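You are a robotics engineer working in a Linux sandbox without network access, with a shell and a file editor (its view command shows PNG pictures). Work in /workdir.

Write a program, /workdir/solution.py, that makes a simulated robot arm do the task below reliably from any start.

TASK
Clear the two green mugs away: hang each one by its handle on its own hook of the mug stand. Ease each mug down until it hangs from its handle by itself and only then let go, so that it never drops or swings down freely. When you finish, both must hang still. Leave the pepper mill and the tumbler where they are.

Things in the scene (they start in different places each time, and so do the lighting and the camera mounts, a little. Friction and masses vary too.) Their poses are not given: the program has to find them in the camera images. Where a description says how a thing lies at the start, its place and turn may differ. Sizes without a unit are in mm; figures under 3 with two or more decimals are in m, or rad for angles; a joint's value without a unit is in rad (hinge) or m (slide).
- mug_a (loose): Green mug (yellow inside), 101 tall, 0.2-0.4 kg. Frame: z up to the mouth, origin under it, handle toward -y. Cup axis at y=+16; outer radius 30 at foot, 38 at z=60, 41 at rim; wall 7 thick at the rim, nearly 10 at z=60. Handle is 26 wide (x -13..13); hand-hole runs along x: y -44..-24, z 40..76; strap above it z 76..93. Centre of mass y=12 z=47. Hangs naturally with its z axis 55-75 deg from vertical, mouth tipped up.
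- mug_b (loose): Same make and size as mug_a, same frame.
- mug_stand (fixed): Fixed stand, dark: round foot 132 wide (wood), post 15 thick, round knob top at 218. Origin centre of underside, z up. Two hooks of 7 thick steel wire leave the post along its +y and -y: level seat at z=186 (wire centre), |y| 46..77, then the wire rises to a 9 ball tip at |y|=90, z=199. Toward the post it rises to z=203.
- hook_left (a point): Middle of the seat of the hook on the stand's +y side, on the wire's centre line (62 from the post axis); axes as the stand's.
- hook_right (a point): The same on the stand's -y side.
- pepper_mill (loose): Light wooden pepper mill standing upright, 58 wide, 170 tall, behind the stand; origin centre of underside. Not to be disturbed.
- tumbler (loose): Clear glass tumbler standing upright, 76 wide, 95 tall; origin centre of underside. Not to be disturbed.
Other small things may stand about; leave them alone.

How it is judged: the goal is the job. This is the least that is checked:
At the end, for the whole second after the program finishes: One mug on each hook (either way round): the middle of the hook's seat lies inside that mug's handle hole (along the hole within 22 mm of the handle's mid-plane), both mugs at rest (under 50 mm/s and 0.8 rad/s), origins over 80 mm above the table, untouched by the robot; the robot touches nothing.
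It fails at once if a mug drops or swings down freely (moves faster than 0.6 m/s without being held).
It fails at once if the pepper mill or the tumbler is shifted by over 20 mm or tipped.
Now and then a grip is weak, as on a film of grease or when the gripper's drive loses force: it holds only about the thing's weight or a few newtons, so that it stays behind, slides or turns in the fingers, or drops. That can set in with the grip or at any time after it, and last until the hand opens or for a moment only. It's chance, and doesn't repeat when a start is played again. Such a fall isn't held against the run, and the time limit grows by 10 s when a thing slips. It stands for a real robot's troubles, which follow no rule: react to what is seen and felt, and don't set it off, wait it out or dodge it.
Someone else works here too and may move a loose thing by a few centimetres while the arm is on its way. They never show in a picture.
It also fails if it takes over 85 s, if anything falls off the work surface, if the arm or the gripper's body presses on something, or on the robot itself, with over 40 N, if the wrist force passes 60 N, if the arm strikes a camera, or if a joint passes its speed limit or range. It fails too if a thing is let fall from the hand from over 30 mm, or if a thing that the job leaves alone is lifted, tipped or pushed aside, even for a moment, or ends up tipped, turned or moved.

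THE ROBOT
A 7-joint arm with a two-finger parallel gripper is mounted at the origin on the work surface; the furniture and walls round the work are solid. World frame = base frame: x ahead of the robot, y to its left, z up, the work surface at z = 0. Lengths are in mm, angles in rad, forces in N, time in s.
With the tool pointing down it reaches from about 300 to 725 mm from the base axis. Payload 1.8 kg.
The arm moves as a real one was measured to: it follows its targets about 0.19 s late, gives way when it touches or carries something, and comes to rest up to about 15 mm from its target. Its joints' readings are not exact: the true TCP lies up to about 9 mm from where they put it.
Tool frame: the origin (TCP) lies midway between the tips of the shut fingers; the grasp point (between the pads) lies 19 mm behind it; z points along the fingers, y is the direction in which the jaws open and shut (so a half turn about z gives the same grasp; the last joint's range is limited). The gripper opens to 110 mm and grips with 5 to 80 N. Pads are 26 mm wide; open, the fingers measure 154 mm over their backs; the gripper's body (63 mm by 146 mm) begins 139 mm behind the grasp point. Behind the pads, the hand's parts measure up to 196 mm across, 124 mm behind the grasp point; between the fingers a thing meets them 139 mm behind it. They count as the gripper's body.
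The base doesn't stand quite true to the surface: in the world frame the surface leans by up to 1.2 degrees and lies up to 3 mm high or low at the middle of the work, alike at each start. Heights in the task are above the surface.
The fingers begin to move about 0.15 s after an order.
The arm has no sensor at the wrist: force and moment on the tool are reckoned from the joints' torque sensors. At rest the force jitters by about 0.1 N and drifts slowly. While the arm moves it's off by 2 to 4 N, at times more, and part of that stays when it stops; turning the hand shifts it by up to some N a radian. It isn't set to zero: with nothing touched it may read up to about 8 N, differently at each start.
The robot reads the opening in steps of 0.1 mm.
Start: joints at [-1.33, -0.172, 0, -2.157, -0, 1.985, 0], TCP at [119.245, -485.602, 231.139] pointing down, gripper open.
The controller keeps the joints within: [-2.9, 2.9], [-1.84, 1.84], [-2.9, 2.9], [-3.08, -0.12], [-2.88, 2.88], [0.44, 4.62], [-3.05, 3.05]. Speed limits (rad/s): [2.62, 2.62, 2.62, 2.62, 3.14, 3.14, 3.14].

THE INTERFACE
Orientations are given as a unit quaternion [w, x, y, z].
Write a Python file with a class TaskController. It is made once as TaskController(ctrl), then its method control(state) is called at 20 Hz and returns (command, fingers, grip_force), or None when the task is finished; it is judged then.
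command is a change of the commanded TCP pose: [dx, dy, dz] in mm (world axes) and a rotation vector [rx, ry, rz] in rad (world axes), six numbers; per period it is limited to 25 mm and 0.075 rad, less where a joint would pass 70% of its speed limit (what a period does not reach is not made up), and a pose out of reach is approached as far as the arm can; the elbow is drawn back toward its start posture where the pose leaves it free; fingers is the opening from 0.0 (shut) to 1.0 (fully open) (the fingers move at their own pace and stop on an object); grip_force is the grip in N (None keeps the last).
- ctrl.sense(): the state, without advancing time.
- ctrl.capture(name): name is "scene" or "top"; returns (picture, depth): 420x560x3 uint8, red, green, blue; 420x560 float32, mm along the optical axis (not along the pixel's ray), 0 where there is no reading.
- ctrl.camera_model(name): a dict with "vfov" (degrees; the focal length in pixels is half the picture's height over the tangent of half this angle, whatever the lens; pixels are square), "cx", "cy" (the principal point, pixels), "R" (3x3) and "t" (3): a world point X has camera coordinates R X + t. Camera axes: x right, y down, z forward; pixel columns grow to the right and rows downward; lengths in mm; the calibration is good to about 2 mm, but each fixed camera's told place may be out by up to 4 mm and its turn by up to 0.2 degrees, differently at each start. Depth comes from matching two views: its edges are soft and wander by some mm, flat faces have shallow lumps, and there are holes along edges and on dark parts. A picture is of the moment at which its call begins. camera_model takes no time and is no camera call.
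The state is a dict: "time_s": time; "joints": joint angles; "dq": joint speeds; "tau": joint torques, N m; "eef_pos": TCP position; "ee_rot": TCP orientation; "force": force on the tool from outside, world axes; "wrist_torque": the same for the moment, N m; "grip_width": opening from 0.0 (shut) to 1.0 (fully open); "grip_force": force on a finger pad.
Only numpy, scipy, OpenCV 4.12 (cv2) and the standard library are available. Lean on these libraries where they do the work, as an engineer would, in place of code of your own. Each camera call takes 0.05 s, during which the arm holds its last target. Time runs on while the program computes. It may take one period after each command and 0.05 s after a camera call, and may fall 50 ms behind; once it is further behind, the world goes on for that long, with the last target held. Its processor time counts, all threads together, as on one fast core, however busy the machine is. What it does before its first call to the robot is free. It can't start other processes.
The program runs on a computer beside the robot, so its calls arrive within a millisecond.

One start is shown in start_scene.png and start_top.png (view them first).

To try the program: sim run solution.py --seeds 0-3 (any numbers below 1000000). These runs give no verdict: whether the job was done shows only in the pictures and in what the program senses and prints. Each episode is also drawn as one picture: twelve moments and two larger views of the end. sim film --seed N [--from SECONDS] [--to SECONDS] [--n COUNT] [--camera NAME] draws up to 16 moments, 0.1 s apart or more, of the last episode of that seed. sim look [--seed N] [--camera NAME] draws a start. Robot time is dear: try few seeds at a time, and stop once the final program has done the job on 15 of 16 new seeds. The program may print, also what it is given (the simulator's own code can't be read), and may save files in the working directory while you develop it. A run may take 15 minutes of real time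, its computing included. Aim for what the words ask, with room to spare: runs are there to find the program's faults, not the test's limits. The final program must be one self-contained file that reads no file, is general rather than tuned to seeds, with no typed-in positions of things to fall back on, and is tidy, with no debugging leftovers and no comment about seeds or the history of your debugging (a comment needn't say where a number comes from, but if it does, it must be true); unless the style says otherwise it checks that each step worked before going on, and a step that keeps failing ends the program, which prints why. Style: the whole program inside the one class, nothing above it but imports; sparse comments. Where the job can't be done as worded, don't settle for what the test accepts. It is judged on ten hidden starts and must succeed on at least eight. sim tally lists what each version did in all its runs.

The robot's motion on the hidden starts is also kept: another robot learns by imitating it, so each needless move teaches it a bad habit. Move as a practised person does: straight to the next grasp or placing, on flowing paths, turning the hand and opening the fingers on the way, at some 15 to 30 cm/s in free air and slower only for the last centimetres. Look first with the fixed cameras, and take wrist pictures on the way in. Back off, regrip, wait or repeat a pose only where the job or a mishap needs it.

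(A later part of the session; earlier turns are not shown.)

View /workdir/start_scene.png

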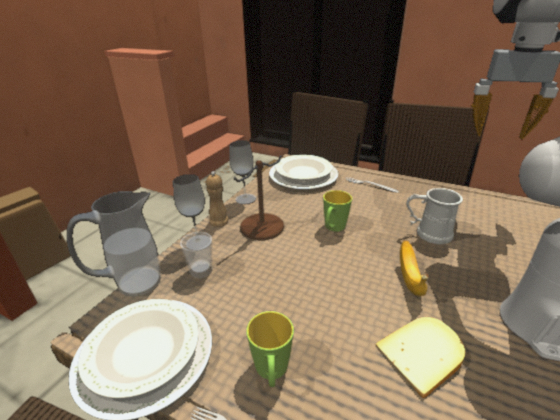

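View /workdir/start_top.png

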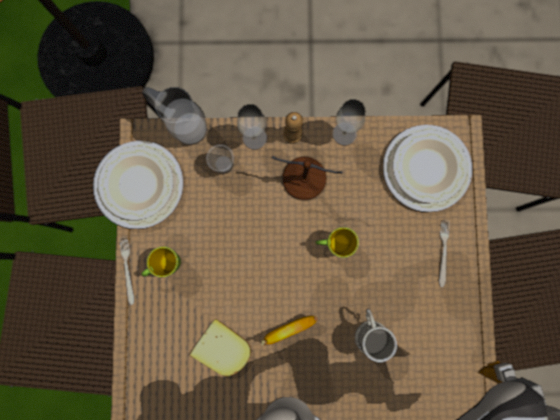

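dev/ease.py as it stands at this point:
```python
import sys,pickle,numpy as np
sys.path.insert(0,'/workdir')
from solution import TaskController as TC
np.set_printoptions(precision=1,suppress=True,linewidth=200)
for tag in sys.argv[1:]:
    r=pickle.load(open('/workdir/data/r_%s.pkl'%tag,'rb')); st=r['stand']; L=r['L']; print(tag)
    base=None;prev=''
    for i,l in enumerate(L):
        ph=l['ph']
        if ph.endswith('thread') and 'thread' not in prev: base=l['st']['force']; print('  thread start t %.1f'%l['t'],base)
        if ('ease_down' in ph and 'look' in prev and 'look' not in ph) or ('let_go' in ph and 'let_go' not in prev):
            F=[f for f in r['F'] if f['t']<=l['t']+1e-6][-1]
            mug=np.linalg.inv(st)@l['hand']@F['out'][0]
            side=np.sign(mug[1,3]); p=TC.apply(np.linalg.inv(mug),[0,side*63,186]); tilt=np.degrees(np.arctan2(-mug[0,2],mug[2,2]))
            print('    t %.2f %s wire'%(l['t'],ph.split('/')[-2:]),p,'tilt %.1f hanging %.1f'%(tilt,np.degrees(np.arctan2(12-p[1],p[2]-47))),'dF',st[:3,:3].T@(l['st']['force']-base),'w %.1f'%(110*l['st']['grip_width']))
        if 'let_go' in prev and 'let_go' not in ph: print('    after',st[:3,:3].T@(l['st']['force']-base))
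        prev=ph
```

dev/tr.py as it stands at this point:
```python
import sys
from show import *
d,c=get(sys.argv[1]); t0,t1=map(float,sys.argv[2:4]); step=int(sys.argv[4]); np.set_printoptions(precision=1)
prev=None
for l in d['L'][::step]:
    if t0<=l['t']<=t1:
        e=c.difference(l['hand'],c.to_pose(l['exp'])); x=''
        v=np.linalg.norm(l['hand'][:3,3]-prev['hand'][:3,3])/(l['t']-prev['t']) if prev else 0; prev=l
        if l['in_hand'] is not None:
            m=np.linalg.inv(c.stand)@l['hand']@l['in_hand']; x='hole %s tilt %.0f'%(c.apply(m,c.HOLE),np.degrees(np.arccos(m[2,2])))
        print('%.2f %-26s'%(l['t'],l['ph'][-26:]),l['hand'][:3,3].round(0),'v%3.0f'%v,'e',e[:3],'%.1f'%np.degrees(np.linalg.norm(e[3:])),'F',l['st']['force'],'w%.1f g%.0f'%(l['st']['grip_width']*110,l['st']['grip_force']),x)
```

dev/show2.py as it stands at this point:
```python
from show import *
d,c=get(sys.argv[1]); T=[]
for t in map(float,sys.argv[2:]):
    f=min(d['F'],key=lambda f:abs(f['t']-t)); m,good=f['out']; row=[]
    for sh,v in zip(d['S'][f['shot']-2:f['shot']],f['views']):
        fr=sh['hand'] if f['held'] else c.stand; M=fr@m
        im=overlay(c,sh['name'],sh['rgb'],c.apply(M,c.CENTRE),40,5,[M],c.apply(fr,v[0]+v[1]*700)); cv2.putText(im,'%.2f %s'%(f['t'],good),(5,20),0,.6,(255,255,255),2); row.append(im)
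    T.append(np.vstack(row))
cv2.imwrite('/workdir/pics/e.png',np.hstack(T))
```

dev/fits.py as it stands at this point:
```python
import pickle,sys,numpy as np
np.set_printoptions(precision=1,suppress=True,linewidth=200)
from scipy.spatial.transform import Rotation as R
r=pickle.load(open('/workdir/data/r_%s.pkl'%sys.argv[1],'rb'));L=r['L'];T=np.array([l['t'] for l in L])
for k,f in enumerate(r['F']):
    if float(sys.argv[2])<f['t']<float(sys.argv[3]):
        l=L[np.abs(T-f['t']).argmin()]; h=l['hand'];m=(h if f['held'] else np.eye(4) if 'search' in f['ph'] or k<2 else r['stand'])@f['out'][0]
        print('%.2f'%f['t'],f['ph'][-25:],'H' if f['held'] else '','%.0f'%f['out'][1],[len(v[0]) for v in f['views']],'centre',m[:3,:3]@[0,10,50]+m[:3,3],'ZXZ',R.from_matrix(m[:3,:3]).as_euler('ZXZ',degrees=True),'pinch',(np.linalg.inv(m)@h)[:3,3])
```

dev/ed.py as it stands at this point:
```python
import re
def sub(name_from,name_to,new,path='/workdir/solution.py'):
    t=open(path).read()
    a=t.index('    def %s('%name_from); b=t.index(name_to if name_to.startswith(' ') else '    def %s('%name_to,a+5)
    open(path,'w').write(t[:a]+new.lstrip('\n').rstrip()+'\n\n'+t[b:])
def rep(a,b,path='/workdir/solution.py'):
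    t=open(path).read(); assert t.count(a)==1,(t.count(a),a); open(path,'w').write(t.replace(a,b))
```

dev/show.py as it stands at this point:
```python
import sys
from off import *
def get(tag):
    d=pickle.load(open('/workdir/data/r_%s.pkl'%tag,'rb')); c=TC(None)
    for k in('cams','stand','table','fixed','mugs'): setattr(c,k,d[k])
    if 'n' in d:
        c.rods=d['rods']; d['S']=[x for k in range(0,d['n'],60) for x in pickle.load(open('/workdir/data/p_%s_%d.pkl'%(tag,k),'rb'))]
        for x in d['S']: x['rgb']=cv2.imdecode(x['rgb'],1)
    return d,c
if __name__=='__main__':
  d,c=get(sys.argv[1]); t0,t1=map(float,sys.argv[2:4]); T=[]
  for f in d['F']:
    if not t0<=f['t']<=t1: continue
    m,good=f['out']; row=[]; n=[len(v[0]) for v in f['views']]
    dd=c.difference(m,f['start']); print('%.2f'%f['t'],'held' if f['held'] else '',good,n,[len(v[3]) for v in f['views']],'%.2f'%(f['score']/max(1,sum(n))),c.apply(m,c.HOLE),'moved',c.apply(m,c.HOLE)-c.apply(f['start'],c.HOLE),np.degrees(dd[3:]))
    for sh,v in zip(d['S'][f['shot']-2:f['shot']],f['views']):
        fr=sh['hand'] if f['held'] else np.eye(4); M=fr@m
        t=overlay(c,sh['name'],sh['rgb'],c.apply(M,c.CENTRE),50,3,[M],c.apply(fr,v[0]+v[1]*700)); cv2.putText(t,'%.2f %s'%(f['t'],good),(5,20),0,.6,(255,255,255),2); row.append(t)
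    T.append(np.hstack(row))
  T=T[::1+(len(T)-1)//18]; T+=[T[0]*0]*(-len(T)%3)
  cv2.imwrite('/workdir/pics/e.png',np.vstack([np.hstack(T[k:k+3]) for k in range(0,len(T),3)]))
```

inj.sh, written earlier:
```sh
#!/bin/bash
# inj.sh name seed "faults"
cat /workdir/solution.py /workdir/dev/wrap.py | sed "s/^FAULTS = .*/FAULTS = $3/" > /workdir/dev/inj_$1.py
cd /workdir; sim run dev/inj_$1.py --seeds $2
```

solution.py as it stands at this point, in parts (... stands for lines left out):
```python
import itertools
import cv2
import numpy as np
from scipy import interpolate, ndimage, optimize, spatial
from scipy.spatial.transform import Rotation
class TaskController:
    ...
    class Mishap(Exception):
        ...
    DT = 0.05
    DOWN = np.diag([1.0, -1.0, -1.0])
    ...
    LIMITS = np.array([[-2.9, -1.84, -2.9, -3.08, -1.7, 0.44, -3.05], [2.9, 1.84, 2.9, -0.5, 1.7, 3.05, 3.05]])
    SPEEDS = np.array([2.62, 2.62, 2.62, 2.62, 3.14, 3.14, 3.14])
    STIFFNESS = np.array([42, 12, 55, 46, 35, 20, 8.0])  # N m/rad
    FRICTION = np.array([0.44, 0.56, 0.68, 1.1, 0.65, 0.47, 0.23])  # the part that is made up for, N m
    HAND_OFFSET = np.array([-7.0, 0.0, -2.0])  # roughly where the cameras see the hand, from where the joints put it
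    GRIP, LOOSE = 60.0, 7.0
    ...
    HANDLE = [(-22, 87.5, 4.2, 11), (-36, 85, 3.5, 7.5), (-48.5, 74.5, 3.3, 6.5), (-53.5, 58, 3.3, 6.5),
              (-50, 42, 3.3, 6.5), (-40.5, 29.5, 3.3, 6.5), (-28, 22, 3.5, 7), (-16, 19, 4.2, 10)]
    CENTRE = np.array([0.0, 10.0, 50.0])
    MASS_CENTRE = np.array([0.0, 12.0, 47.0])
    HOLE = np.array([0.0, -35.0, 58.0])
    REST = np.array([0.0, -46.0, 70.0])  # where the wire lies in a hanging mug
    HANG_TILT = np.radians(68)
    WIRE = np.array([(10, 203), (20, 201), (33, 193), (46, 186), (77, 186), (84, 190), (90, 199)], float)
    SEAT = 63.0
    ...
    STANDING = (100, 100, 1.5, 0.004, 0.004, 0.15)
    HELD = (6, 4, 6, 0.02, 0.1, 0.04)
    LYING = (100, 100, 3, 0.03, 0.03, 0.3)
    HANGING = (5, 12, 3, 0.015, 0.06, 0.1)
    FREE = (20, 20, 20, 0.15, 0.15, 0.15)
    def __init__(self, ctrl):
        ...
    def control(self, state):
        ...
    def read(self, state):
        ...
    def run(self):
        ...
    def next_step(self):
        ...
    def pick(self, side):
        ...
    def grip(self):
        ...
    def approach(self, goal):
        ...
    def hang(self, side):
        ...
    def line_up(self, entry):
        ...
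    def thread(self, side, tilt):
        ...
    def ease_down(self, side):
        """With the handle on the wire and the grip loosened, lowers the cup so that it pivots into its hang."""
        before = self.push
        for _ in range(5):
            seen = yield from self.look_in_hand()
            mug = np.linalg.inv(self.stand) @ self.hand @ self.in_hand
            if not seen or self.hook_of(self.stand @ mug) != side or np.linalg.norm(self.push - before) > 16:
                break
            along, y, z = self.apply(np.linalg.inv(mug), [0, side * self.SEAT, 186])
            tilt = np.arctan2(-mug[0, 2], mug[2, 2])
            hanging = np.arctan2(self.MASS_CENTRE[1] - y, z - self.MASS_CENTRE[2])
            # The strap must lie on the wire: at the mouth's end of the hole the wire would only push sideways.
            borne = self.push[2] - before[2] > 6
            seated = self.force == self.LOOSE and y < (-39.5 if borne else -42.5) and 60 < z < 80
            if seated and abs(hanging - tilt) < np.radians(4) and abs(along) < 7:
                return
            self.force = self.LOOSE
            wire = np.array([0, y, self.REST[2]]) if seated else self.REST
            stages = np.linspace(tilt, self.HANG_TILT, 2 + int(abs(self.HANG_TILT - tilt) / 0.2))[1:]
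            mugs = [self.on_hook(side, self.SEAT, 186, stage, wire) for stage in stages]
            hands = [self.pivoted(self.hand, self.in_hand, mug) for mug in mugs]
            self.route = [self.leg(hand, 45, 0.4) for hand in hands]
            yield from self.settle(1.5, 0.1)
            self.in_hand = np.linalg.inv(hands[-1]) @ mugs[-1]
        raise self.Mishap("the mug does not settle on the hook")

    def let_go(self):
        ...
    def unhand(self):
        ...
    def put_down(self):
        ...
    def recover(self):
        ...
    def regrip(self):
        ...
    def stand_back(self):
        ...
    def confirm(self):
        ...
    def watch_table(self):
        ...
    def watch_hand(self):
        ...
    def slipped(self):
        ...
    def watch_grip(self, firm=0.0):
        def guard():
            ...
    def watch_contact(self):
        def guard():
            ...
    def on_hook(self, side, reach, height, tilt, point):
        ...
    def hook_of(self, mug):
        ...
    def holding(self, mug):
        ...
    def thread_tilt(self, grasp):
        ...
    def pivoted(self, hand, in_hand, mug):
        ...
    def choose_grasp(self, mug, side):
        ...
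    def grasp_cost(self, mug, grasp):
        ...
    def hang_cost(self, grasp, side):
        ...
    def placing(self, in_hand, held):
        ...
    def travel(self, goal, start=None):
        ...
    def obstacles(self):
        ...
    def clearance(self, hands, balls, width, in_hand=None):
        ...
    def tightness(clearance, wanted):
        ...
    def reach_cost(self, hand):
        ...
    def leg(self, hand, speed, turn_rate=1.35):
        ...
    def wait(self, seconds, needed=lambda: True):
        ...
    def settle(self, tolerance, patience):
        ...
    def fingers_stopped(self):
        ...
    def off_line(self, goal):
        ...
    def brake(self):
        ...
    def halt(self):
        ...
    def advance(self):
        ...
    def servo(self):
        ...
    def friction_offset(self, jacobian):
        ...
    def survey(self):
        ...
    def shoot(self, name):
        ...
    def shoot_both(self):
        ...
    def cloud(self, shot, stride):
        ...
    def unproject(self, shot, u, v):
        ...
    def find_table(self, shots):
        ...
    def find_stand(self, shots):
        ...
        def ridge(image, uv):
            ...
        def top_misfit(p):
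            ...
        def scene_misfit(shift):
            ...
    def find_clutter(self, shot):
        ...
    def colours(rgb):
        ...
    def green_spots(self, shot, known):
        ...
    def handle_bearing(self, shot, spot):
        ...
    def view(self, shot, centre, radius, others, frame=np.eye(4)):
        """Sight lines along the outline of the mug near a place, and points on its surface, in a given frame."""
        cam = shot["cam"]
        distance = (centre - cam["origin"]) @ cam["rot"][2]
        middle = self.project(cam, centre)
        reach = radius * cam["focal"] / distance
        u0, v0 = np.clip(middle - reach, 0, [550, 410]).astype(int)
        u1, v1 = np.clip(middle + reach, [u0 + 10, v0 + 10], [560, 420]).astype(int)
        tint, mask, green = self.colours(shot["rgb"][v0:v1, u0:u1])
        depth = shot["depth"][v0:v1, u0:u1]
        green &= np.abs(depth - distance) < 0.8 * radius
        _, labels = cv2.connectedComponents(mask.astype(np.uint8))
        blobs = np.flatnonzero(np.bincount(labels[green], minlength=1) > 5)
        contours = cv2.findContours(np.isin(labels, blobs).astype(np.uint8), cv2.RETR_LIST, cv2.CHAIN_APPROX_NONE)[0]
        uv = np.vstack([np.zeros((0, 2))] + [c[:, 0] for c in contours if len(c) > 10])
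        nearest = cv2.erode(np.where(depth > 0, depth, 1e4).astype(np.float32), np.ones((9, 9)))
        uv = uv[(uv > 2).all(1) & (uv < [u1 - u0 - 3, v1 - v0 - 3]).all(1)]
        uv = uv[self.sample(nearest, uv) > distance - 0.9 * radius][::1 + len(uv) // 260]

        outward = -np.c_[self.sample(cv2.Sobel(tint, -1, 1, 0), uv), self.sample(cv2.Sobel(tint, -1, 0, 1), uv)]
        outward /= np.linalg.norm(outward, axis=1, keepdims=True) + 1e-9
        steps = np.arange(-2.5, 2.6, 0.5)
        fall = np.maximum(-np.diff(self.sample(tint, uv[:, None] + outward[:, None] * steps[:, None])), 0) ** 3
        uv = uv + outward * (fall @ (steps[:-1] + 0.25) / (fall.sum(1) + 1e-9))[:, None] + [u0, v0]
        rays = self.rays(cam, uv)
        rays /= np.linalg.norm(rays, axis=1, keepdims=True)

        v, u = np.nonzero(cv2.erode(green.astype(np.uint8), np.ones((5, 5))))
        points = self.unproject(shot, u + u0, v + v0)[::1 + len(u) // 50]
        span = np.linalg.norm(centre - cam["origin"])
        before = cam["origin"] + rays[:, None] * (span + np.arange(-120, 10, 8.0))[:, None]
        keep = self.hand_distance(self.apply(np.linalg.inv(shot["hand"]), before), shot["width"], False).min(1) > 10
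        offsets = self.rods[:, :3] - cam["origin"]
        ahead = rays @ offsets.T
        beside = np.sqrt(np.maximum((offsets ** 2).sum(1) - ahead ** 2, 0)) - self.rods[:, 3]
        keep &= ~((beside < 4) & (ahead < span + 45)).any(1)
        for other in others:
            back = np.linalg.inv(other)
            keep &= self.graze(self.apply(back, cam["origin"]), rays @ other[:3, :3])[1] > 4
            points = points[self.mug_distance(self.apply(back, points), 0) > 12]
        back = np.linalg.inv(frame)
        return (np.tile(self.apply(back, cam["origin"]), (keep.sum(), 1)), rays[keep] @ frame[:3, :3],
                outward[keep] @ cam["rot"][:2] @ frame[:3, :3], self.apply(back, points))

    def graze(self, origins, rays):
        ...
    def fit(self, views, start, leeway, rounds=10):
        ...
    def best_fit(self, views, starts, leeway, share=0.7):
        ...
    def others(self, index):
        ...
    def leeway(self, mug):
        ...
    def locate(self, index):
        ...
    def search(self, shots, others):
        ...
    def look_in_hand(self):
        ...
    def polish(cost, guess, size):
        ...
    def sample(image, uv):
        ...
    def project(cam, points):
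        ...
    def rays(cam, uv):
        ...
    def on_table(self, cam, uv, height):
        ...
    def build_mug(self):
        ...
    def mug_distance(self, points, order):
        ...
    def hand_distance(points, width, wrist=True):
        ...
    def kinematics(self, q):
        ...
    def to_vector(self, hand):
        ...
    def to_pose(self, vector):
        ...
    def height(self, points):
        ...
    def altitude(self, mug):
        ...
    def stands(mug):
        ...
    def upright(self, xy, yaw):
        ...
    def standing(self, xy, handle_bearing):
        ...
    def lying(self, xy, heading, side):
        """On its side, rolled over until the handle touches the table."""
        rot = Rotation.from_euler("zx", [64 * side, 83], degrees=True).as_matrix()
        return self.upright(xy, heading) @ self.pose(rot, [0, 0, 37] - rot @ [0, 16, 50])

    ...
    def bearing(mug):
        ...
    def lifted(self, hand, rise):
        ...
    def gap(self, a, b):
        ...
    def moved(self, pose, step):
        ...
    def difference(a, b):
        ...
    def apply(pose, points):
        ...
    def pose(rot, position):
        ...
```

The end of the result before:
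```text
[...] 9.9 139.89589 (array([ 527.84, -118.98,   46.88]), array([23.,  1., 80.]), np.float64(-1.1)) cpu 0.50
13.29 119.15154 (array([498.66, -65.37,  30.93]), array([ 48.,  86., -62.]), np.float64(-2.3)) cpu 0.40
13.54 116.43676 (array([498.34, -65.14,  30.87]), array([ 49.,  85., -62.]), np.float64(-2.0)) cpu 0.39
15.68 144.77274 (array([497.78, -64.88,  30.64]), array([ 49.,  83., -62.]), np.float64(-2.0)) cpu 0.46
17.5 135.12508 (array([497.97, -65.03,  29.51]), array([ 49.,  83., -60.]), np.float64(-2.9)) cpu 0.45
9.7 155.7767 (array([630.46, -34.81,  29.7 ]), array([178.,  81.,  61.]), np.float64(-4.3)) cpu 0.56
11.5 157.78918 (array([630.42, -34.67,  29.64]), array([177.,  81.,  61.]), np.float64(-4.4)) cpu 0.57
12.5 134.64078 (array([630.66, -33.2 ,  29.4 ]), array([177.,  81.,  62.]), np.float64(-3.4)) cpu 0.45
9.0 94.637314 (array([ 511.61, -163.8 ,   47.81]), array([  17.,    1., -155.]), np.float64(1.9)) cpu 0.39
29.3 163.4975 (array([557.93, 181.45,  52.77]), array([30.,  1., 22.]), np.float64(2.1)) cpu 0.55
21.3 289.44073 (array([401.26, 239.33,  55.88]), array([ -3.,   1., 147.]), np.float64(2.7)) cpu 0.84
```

```bash
cd /workdir/dev && sed -i 's/\[0, 0, 37\] - rot/[0, 0, 36] - rot/' ../solution.py; ./inj.sh a 3 "[dict(at='hang',delay=2.0,mode='open',dur=0.7),dict(at='thread',n=2,delay=1.2,mode='open',dur=0.7)]"; ./inj.sh b 4 "[dict(at='thread',delay=0.8,mode='open',dur=0.7),dict(at='hang',n=3,delay=1.8,mode='open',dur=0.7)]"
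```

```text
seed 3: ran (31.71 s, 0.31 s of it while the program computed)
  peaks (forces smoothed over 0.04 s; joint_speed as a share of its limit): {'wrist_N': 5.54, 'joint_speed': 0.45}; upsets: ['mug_a was moved 25 mm at 1.5 s']
  printed:
      0.3 pick
      6.3 INJECT open
    6.4 s: the grip went weak
      6.4 recover/fingers_stopped
    6.5 s: the mug slipped out of the fingers
      6.7 recover/stand_back/wait
      8.0 recover/stand_back/locate/search
      8.6 pick
      13.7 thread: pinch [-0.2 14.2 79.5] w 76.7
      16.9 release [  1.6 -43.8  73.6] tilt 65.9
      18.3 pick
      24.1 thread: pinch [ 6.2 20.1 78.8] w 75.0
      25.3 INJECT open
    25.5 s: the mug slipped out of the fingers
      25.5 recover/fingers_stopped
      25.6 recover/stand_back/wait
      27.2 recover/stand_back/locate/search
    Both mugs hang.
    log 614_83 t=30.4
      mug hook -1 tilt 64.6 seat in mug [  0.1 -45.3  71.8]
      mug hook 1 tilt 64.5 seat in mug [ -0.7 -45.9  74.6]
seed 3 drawn, picture: /workdir/pics/film_25_3.png
1 run
seed 4: ran (28.42 s, 0.42 s of it while the program computed)
  peaks (forces smoothed over 0.04 s; joint_speed as a share of its limit): {'wrist_N': 9.87, 'joint_speed': 0.41}
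  printed:
      0.3 pick
      7.8 thread: pinch [ 0.1 12.  73.6] w 76.9
      8.6 INJECT open
    9.0 s: the mug slipped out of the fingers
      9.0 recover/fingers_stopped
      9.0 recover/stand_back/wait
      10.6 recover/stand_back/locate/search
      12.1 pick
      18.6 thread: pinch [ 0.  14.9 76.4] w 77.0
      24.6 release [ -1.3 -46.5  68.3] tilt 71.7
    Both mugs hang.
    log 618_-66 t=27.1
      mug hook -1 tilt 69.3 seat in mug [  5.1 -46.8  64.9]
      mug hook 1 tilt 65.2 seat in mug [  1.6 -45.1  70. ]
seed 4 drawn, picture: /workdir/pics/film_26_4.png
1 run
```

```bash
cd /workdir/dev && python3 ease.py 618_-66 614_83 610_29 580_78 628_103 578_94 585_80; python3 tr.py 618_-66 18.4 25 3
```

View /workdir/pics/film_26_4.png

```text
618_-66
  thread start t 7.8 [ 1.2  0.4 -4.6]
  thread start t 18.6 [-1.4 -1.5 -4.6]
    t 20.45 ['ease_down', 'settle'] wire [ -0.1 -42.1  68. ] tilt 42.6 hanging 68.7 dF [-1.   0.5  2.6] w 77.0
    t 21.80 ['ease_down', 'settle'] wire [  0.1 -39.1  71.7] tilt 66.2 hanging 64.2 dF [-3.6  1.3  5.4] w 78.8
    t 22.80 ['ease_down', 'settle'] wire [  0.1 -37.6  73.3] tilt 65.4 hanging 62.0 dF [-0.8  1.1  7.5] w 78.8
    t 23.70 ['ease_down', 'settle'] wire [ -0.1 -38.2  73.5] tilt 66.3 hanging 62.1 dF [ 2.2 -1.3 11.9] w 78.8
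    t 24.55 ['hang', 'let_go'] wire [ -0.3 -46.5  68.3] tilt 72.7 hanging 69.9 dF [ 4.3 -0.6 12.5] w 78.8
    after [ 0.6 -0.3  4.1]
614_83
  thread start t 13.7 [ 0.5  0.5 -5. ]
    t 15.44 ['ease_down', 'settle'] wire [  1.5 -44.1  67.9] tilt 43.0 hanging 69.5 dF [-0.8 -0.9  2.3] w 76.7
    t 16.94 ['hang', 'let_go'] wire [  0.6 -43.8  73.6] tilt 66.4 hanging 64.5 dF [-4.4  0.1  5.3] w 78.0
    after [ 1.1 -0.4  3.8]
  thread start t 24.1 [ 0.5  0.  -2.6]
610_29
  thread start t 14.9 [-1.  -2.5 -2.9]
    t 16.61 ['ease_down', 'settle'] wire [ -0.1 -43.2  68.9] tilt 42.4 hanging 68.4 dF [-1.6  0.9  0.9] w 74.9
    t 18.16 ['ease_down', 'settle'] wire [  0.6 -41.9  73.7] tilt 66.4 hanging 63.7 dF [-3.7  0.9  3.8] w 78.4
    t 19.11 ['hang', 'let_go'] wire [ -0.5 -42.8  77. ] tilt 64.6 hanging 61.3 dF [-0.8 -0.3  5.5] w 78.4
    after [-0.3  1.2  1.8]
  thread start t 26.3 [-2.6 -0.4 -4.3]
  thread start t 34.9 [-2.9 -0.8 -3.1]
    t 36.66 ['ease_down', 'settle'] wire [  1.5 -42.7  70.4] tilt 42.0 hanging 66.8 dF [ 0.3 -0.3  0.7] w 75.2
    t 38.16 ['hang', 'let_go'] wire [ -1.1 -43.5  70.8] tilt 67.5 hanging 66.8 dF [-0.8  0.   2.1] w 78.5
    after [ 1.9 -0.6  1. ]
580_78
18.40 hang/line_up               [617.  61. 173.] v  0 e [-0.7 -5.7 -4.2] 1.5 F [-0.7 -2.1 -3.8] w77.0 g60 hole [  2.  121.  191.3] tilt 41
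18.65 hang/thread                [615.  59. 174.] v 13 e [-0.5  0.7 -2.6] 0.7 F [-1.4 -1.5 -4.6] w77.0 g60 hole [  0.1 117.9 193.1] tilt 41
18.80 hang/thread                [614.  58. 176.] v 14 e [-0.1  0.  -0.9] 0.4 F [-1.9 -0.6 -3.9] w77.0 g60 hole [ -0.  116.1 194.8] tilt 41
18.95 hang/thread                [614.  57. 175.] v  7 e [ 0.2 -0.1 -0.8] 0.8 F [-1.5 -0.8 -3.8] w77.0 g60 hole [ -0. 115. 195.] tilt 41
19.10 hang/thread                [612.  53. 175.] v 30 e [ 0.2 -0.5 -1.4] 0.7 F [-1.2 -0.8 -4.7] w77.0 g60 hole [  0.1 110.8 194.6] tilt 42
19.25 hang/thread                [610.  45. 174.] v 54 e [ 0.1 -1.2 -1.2] 0.6 F [-1.6  0.1 -4.2] w77.0 g60 hole [  0.4 102.7 194.6] tilt 42
19.40 hang/thread                [607.  36. 174.] v 63 e [ 0.1 -1.6 -0.3] 0.4 F [-1.4 -0.5 -2.9] w77.0 g60 hole [  0.6  93.3 194.4] tilt 42
19.55 hang/thread                [603.  28. 172.] v 60 e [-0.4 -1.1 -0. ] 0.2 F [-0.8  0.5 -3.4] w77.0 g60 hole [  0.1  84.6 192.5] tilt 42
19.70 hang/thread                [601.  21. 168.] v 56 e [-0.6 -0.5 -0.1] 0.1 F [-1.2 -0.9 -2.9] w77.0 g60 hole [ -0.2  77.2 189. ] tilt 42
19.85 hang/thread                [598.  15. 164.] v 53 e [-1.2 -0.3  0.1] 0.1 F [-2.1 -1.  -3. ] w77.0 g60 hole [ -0.4  70.7 184.4] tilt 42
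20.00 hang/thread                [596.  10. 160.] v 44 e [-2.5 -0.4  1. ] 0.1 F [-1.5 -0.6 -4.3] w77.0 g60 hole [ -1.   65.5 180.4] tilt 42
20.15 hang/thread                [595.   8. 156.] v 32 e [-2.7 -0.4  1.2] 0.1 F [-2.  -0.3 -4. ] w77.0 g60 hole [ -0.6  62.5 176.6] tilt 42
20.35 ok_in_hand/shoot_both/wait [596.   7. 153.] v 15 e [-1.9  0.6  0.4] 0.1 F [-2.5 -1.1 -2.1] w77.0 g60 hole [  0.2  62.5 173.7] tilt 42
20.55 hang/ease_down/settle      [596.   8. 153.] v  3 e [-1.8  1.   0.6] 0.1 F [-2.1 -0.9 -1.7] w78.8 g7 hole [  1.6  63.2 173.9] tilt 43
20.70 hang/ease_down/settle      [596.   8. 153.] v  0 e [-1.8  0.8  0.8] 0.1 F [-2.3 -0.3 -2. ] w78.8 g7 hole [  1.6  63.2 173.9] tilt 43
20.85 hang/ease_down/settle      [596.   8. 152.] v  8 e [-1.6  0.6  1.6] 0.2 F [-2.9 -1.2 -0.4] w78.8 g7 hole [  2.2  63.3 172.8] tilt 43
21.00 hang/ease_down/settle      [598.   7. 149.] v 26 e [-0.6  0.2  2.4] 0.4 F [-5.1  0.3 -0.4] w78.8 g7 hole [  4.1  63.5 169.5] tilt 43
21.15 hang/ease_down/settle/wait [601.   7. 143.] v 41 e [0.4 0.1 2.7] 0.3 F [-5.8 -0.3  0.3] w78.8 g7 hole [  7.1  63.8 164.2] tilt 43
21.30 hang/ease_down/settle/wait [605.   6. 137.] v 50 e [0.6 0.4 1.7] 0.2 F [-4.6 -1.1 -0.4] w78.8 g7 hole [ 10.8  64.2 157.5] tilt 43
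21.45 hang/ease_down/settle/wait [608.   5. 131.] v 46 e [0.6 0.5 0.5] 0.0 F [-4.1  0.1 -0.5] w78.8 g7 hole [ 14.8  64.3 151.8] tilt 43
21.65 ok_in_hand/shoot_both/wait [612.   4. 127.] v 26 e [1.1 0.4 0.3] 0.3 F [-4.3  0.6 -0.3] w78.8 g7 hole [  7.5  63.5 171.7] tilt 68
21.85 hang/ease_down/settle      [613.   4. 127.] v  3 e [0.8 0.4 0.4] 0.2 F [-4.6  0.9  0.6] w78.8 g7 hole [ 10.9  62.9 176.7] tilt 66
22.00 hang/ease_down/settle/wait [613.   3. 127.] v  1 e [1.  0.2 0.4] 0.1 F [-4.2  0.8  0.6] w78.8 g7 hole [ 10.9  62.9 176.7] tilt 66
22.15 hang/ease_down/settle/wait [613.   3. 127.] v  3 e [ 1.6 -0.2  1.1] 0.1 F [-4.2  0.   0.7] w78.8 g7 hole [ 11.1  63.  176.4] tilt 66
22.30 hang/ease_down/settle/wait [613.   3. 126.] v  7 e [ 2.6 -0.8  2.3] 0.4 F [-3.   0.5  1.6] w78.8 g7 hole [ 11.4  63.2 175.6] tilt 67
22.45 hang/ease_down/settle/wait [613.   3. 125.] v  4 e [ 3.2 -1.1  3.8] 0.7 F [-2.2  0.4  2.4] w78.8 g7 hole [ 11.2  63.3 175.2] tilt 67
22.65 ok_in_hand/shoot_both/wait [613.   3. 125.] v  1 e [ 3.4 -1.1  4.9] 0.6 F [-2.  -0.1  2.8] w78.8 g7 hole [  9.9  63.1 176.4] tilt 69
22.85 hang/ease_down/settle      [613.   3. 125.] v  1 e [ 3.2 -0.9  4.7] 0.6 F [-1.3 -0.6  2.9] w78.8 g7 hole [ 12.8  63.  177.2] tilt 65
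23.00 hang/ease_down/settle/wait [613.   3. 125.] v  1 e [ 3.1 -0.9  4.6] 0.6 F [-0.5 -0.8  3.7] w78.8 g7 hole [ 12.7  63.  177.1] tilt 65
23.15 hang/ease_down/settle/wait [613.   4. 124.] v  3 e [ 3.4 -0.8  4.8] 0.6 F [-1.  -2.1  5.1] w78.8 g7 hole [ 12.6  63.2 176.7] tilt 66
23.30 hang/ease_down/settle/wait [613.   4. 123.] v  7 e [ 4.3 -0.9  5.1] 0.7 F [-0.9 -3.   6.6] w78.8 g7 hole [ 12.8  63.4 176.1] tilt 66
23.45 hang/ease_down/settle/wait [614.   4. 123.] v  4 e [ 4.7 -1.   5.6] 0.7 F [-0.3 -3.7  7.2] w78.8 g7 hole [ 12.9  63.5 175.7] tilt 66
23.70 hang/ease_down/settle      [613.   4. 122.] v  2 e [ 4.5 -1.1  5.6] 0.6 F [ 0.4 -3.7  7.2] w78.8 g7 hole [ 13.   63.2 176.9] tilt 66
23.85 hang/ease_down/settle/wait [613.   4. 122.] v  3 e [ 4.5 -1.   5.2] 0.6 F [ 0.8 -4.4  8.2] w78.8 g7 hole [ 12.9  63.3 176.5] tilt 66
24.00 hang/ease_down/settle/wait [613.   5. 121.] v  7 e [ 4.6 -0.4  4.6] 0.7 F [ 0.6 -4.3  9. ] w78.8 g7 hole [ 12.6  63.9 175.9] tilt 66
24.15 hang/ease_down/settle/wait [613.   5. 120.] v  7 e [ 4.4 -0.   4.2] 0.6 F [ 1.3 -5.1  9.3] w78.8 g7 hole [ 12.1  64.3 175. ] tilt 67
24.30 hang/ease_down/settle/wait [613.   6. 119.] v  7 e [3.9 0.2 3.8] 0.5 F [ 2.4 -4.5  9.2] w78.8 g7 hole [ 11.4  64.4 174.2] tilt 67
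24.55 hang/let_go                [611.   5. 118.] v 11 e [2.2 0.  2.1] 0.3 F [ 2.6 -3.8  7.8] w78.8 g7 
24.70 hang/let_go                [607.   5. 113.] v 43 e [-2.  -0.1 -2.9] 0.3 F [ 2.2 -2.8  6.2] w78.7 g5 
24.85 hang/let_go                [601.   6. 106.] v 58 e [-7.3  0.1 -9.8] 1.0 F [-1.1 -2.2  0.1] w79.1 g0 
25.00 hang/let_go                [597.   8.  99.] v 56 e [-11.9   2.2 -16.5] 1.7 F [-2.5 -1.2  0.2] w79.5 g0 
Traceback (most recent call last):
  File "/workdir/dev/ease.py", line 15, in <module>
    print('    t %.2f %s wire'%(l['t'],ph.split('/')[-2:]),p,'tilt %.1f hanging %.1f'%(tilt,np.degrees(np.arctan2(12-p[1],p[2]-47))),'dF',st[:3,:3].T@(l['st']['force']-base),'w %.1f'%(110*l['st']['grip_width']))
                                                                                                                                                       ~~~~~~~~~~~~~~~~^~~~~
TypeError: unsupported operand type(s) for -: 'float' and 'NoneType'
```

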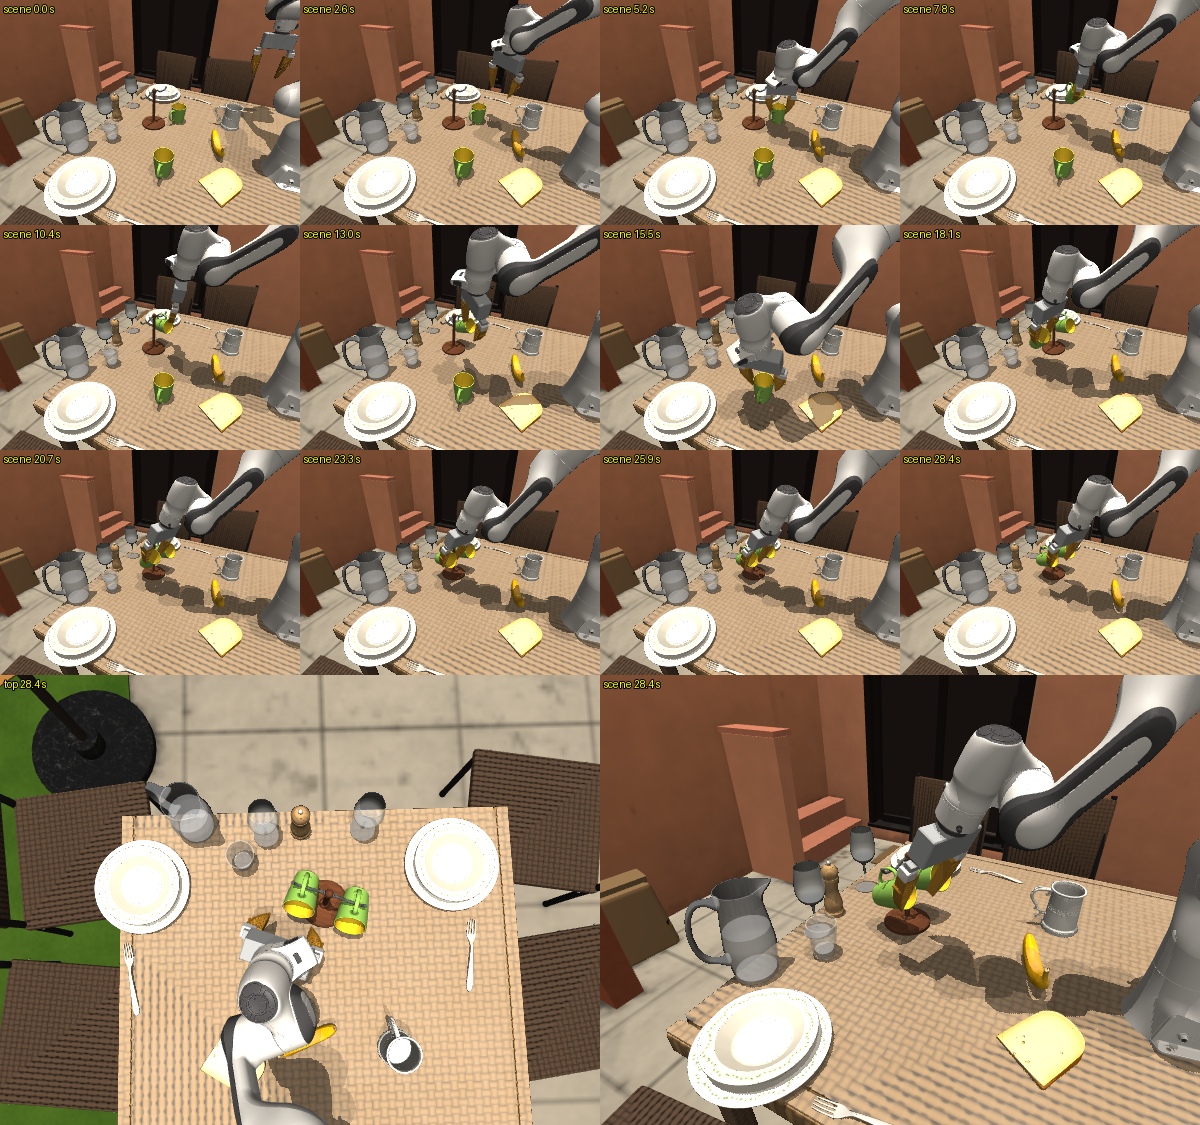

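```bash
cd /workdir/dev && sed -i 's/,40,5,\[M\]/,40,5.01,[M]/' show2.py && python3 show2.py 618_-66 20.45 21.8 23.7 24.55; python3 fits.py 618_-66 18 28
```

View /workdir/pics/e.png

```text
18.35 hang/line_up H 93 [47, 50] centre [636.6  56.2 155.6] ZXZ [-111.3   39.7 -178.4] pinch [-0.1 15.  77. ]
18.65 hang/line_up H 83 [38, 48] centre [633.9  52.1 157. ] ZXZ [-110.9   39.7 -179.8] pinch [ 0.  14.9 76.4]
20.45 k_in_hand/shoot_both/wait H 82 [35, 53] centre [617.   -0.6 136.2] ZXZ [-109.1   41.6  179.8] pinch [ 0.8 15.9 77.7]
21.80 k_in_hand/shoot_both/wait H 62 [45, 18] centre [641.8  -8.8 130.5] ZXZ [-110.2   65.2  179.2] pinch [ 1.2 26.4 77.4]
22.80 k_in_hand/shoot_both/wait H 67 [48, 20] centre [643.1  -9.2 131.2] ZXZ [-109.4   64.4  179.1] pinch [ 1.5 29.9 76.7]
23.70 k_in_hand/shoot_both/wait H 70 [51, 20] centre [643.8  -9.4 130.6] ZXZ [-109.5   65.3  179.2] pinch [ 1.9 31.4 76.7]
24.55 k_in_hand/shoot_both/wait H 91 [53, 41] centre [642.7  -8.2 124.9] ZXZ [-111.7   71.7  178.8] pinch [ 0.5 27.8 80.7]
26.45 rm/locate/shoot_both/wait  108 [129, 10] centre [ 591.7 -131.7  124.8] ZXZ [-106.1   69.3 -178.5] pinch [141.9  -1.6 150.2]
26.65 rm/locate/shoot_both/wait  180 [111, 87] centre [637.3  -9.3 125.8] ZXZ [-107.8   65.2  178.5] pinch [  8.9  15.2 159.5]
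26.85 rm/locate/shoot_both/wait  108 [114, 3] centre [ 591.5 -131.9  123.6] ZXZ [-106.5   70.5 -178.4] pinch [141.7  -3.6 151.3]
27.05 rm/locate/shoot_both/wait  177 [111, 82] centre [637.3  -8.8 125.9] ZXZ [-107.7   64.4  178.3] pinch [  8.5  18.7 158.4]
```

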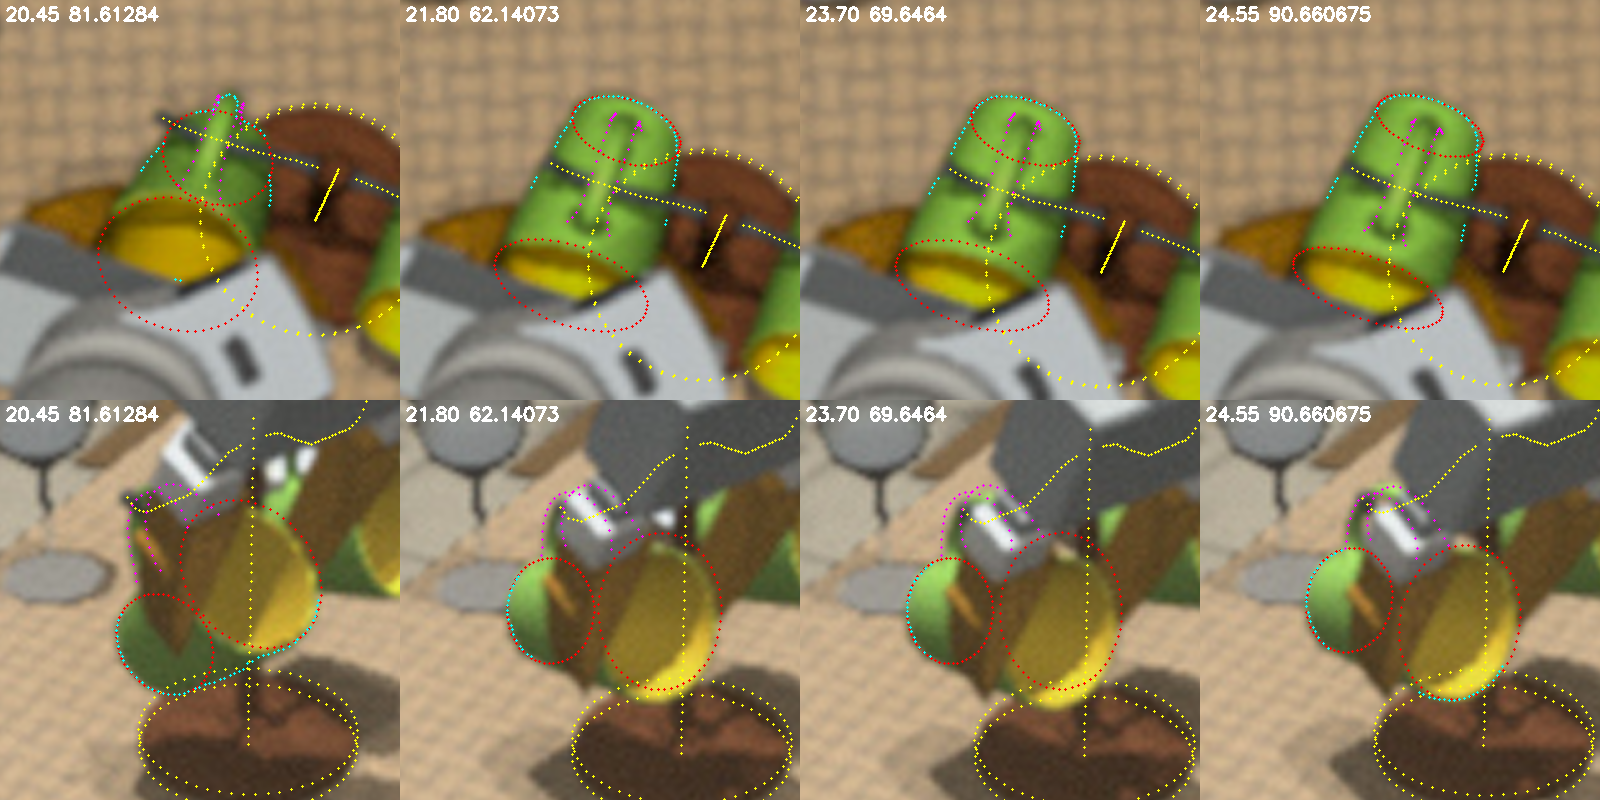

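```bash
cd /workdir/dev && cat > e12.py <<'E'
from ed import *
rep('''        _, labels = cv2.connectedComponents(mask.astype(np.uint8))
        blobs = np.flatnonzero(np.bincount(labels[green], minlength=1) > 5)
''','''        # A finger can cut the yellow mouth off from the green outside; its depth still puts it on the mug.
        v, u = np.nonzero(mask & (depth > 0))
        near = np.linalg.norm(self.unproject(shot, u + u0, v + v0) - centre, axis=1) < 60
        _, labels = cv2.connectedComponents(mask.astype(np.uint8))
        blobs = np.flatnonzero(np.bincount(np.r_[labels[green], labels[v, u][near]], minlength=1) > 8)
''')
rep("y < (-39.5 if borne else -42.5)","y < (-37 if borne else -42.5)")
E
python3 e12.py; cat > ease2.py <<'E'
from show import *
for tag in sys.argv[1:]:
    d,c=get(tag); L=d['L']; T=np.array([l['t'] for l in L])
    for f in d['F']:
        i=np.abs(T-f['t']).argmin()
        if not f['held'] or 'ease' not in L[i-4]['ph']+L[i-3]['ph']+L[i-5]['ph']: continue
        shots=[dict(sh) for sh in d['S'][f['shot']-2:f['shot']]]
        for sh in shots: sh['cam']=c.cams[sh['name']]; sh['rgb']=sh['rgb'].astype(np.float32); sh['depth']=sh['depth'].astype(np.float32)
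        views=[c.view(sh,c.apply(sh['hand']@f['start'],c.CENTRE),115,[x for k,x in enumerate(f['mugs']) if k!=f['active']],sh['hand']) for sh in shots]
        p,s=c.fit(views,f['start'],c.HELD); o='%s %.1f'%(tag,f['t'])
        for q,n in ((f['out'][0],[len(v[0]) for v in f['views']]),(p,[len(v[0]) for v in views])):
            m=np.linalg.inv(c.stand)@L[i]['hand']@q; o+=' | %s %s tilt %.1f'%(n,c.apply(np.linalg.inv(m),[0,63*np.sign(m[1,3]),186]).round(1),np.degrees(np.arctan2(-m[0,2],m[2,2])))
        print(o,'%.2f'%(s/sum(n)))
E
python3 ease2.py 618_-66 614_83 610_29 580_78 628_103 578_94 585_80
```

```text
618_-66 21.8 | [45, 18] [  0.1 -39.1  71.7] tilt 66.2 | [47, 41] [  0.1 -43.7  69.2] tilt 70.2 0.97
618_-66 22.8 | [48, 20] [  0.1 -37.6  73.3] tilt 65.4 | [48, 44] [  0.2 -44.5  69. ] tilt 71.8 0.96
618_-66 23.7 | [51, 20] [ -0.1 -38.2  73.5] tilt 66.3 | [51, 43] [  0.1 -45.3  68.7] tilt 73.2 0.96
618_-66 24.6 | [53, 41] [ -0.3 -46.5  68.3] tilt 72.7 | [53, 42] [ -0.2 -46.4  68.2] tilt 72.7 0.97
614_83 16.9 | [45, 28] [  0.6 -43.8  73.6] tilt 66.4 | [46, 30] [  0.1 -43.8  74.2] tilt 66.1 0.90
610_29 18.2 | [46, 31] [  0.6 -41.9  73.7] tilt 66.4 | [46, 31] [  0.5 -42.   74.5] tilt 65.9 0.96
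610_29 19.1 | [46, 32] [ -0.5 -42.8  77. ] tilt 64.6 | [46, 32] [ -0.8 -42.3  76.3] tilt 64.9 0.95
610_29 38.2 | [49, 49] [ -1.1 -43.5  70.8] tilt 67.5 | [49, 49] [ -0.9 -43.4  70.6] tilt 67.5 0.96
580_78 30.6 | [51, 23] [  2.1 -43.1  72.9] tilt 65.5 | [52, 38] [  1.6 -43.6  74.5] tilt 65.0 0.91
580_78 41.4 | [48, 31] [ -1.3 -44.1  72.1] tilt 66.2 | [48, 33] [ -1.6 -43.9  72.1] tilt 66.1 0.97
628_103 21.9 | [42, 99] [  0.7 -45.   70.5] tilt 68.2 | [43, 51] [  0.9 -45.   70.7] tilt 67.9 0.95
628_103 35.5 | [42, 38] [  0.4 -44.7  71.9] tilt 66.0 | [42, 38] [  0.5 -44.4  71.9] tilt 65.8 0.97
578_94 12.8 | [57, 69] [  0.  -42.9  71.4] tilt 71.2 | [51, 61] [  0.1 -43.1  71.2] tilt 71.4 0.95
578_94 13.7 | [54, 60] [  0.3 -43.4  70.7] tilt 67.8 | [51, 34] [  0.3 -43.6  71.1] tilt 67.4 0.97
578_94 24.2 | [54, 111] [ -0.2 -43.9  69.6] tilt 71.1 | [52, 52] [  0.3 -43.6  69.9] tilt 70.7 0.95
585_80 19.8 | [54, 77] [  1.3 -44.8  67.7] tilt 70.3 | [47, 66] [  1.4 -44.7  68.6] tilt 69.3 0.89
585_80 30.2 | [54, 63] [ -0.8 -45.7  72.3] tilt 69.1 | [50, 58] [ -0.9 -45.4  72.4] tilt 68.9 0.95
```

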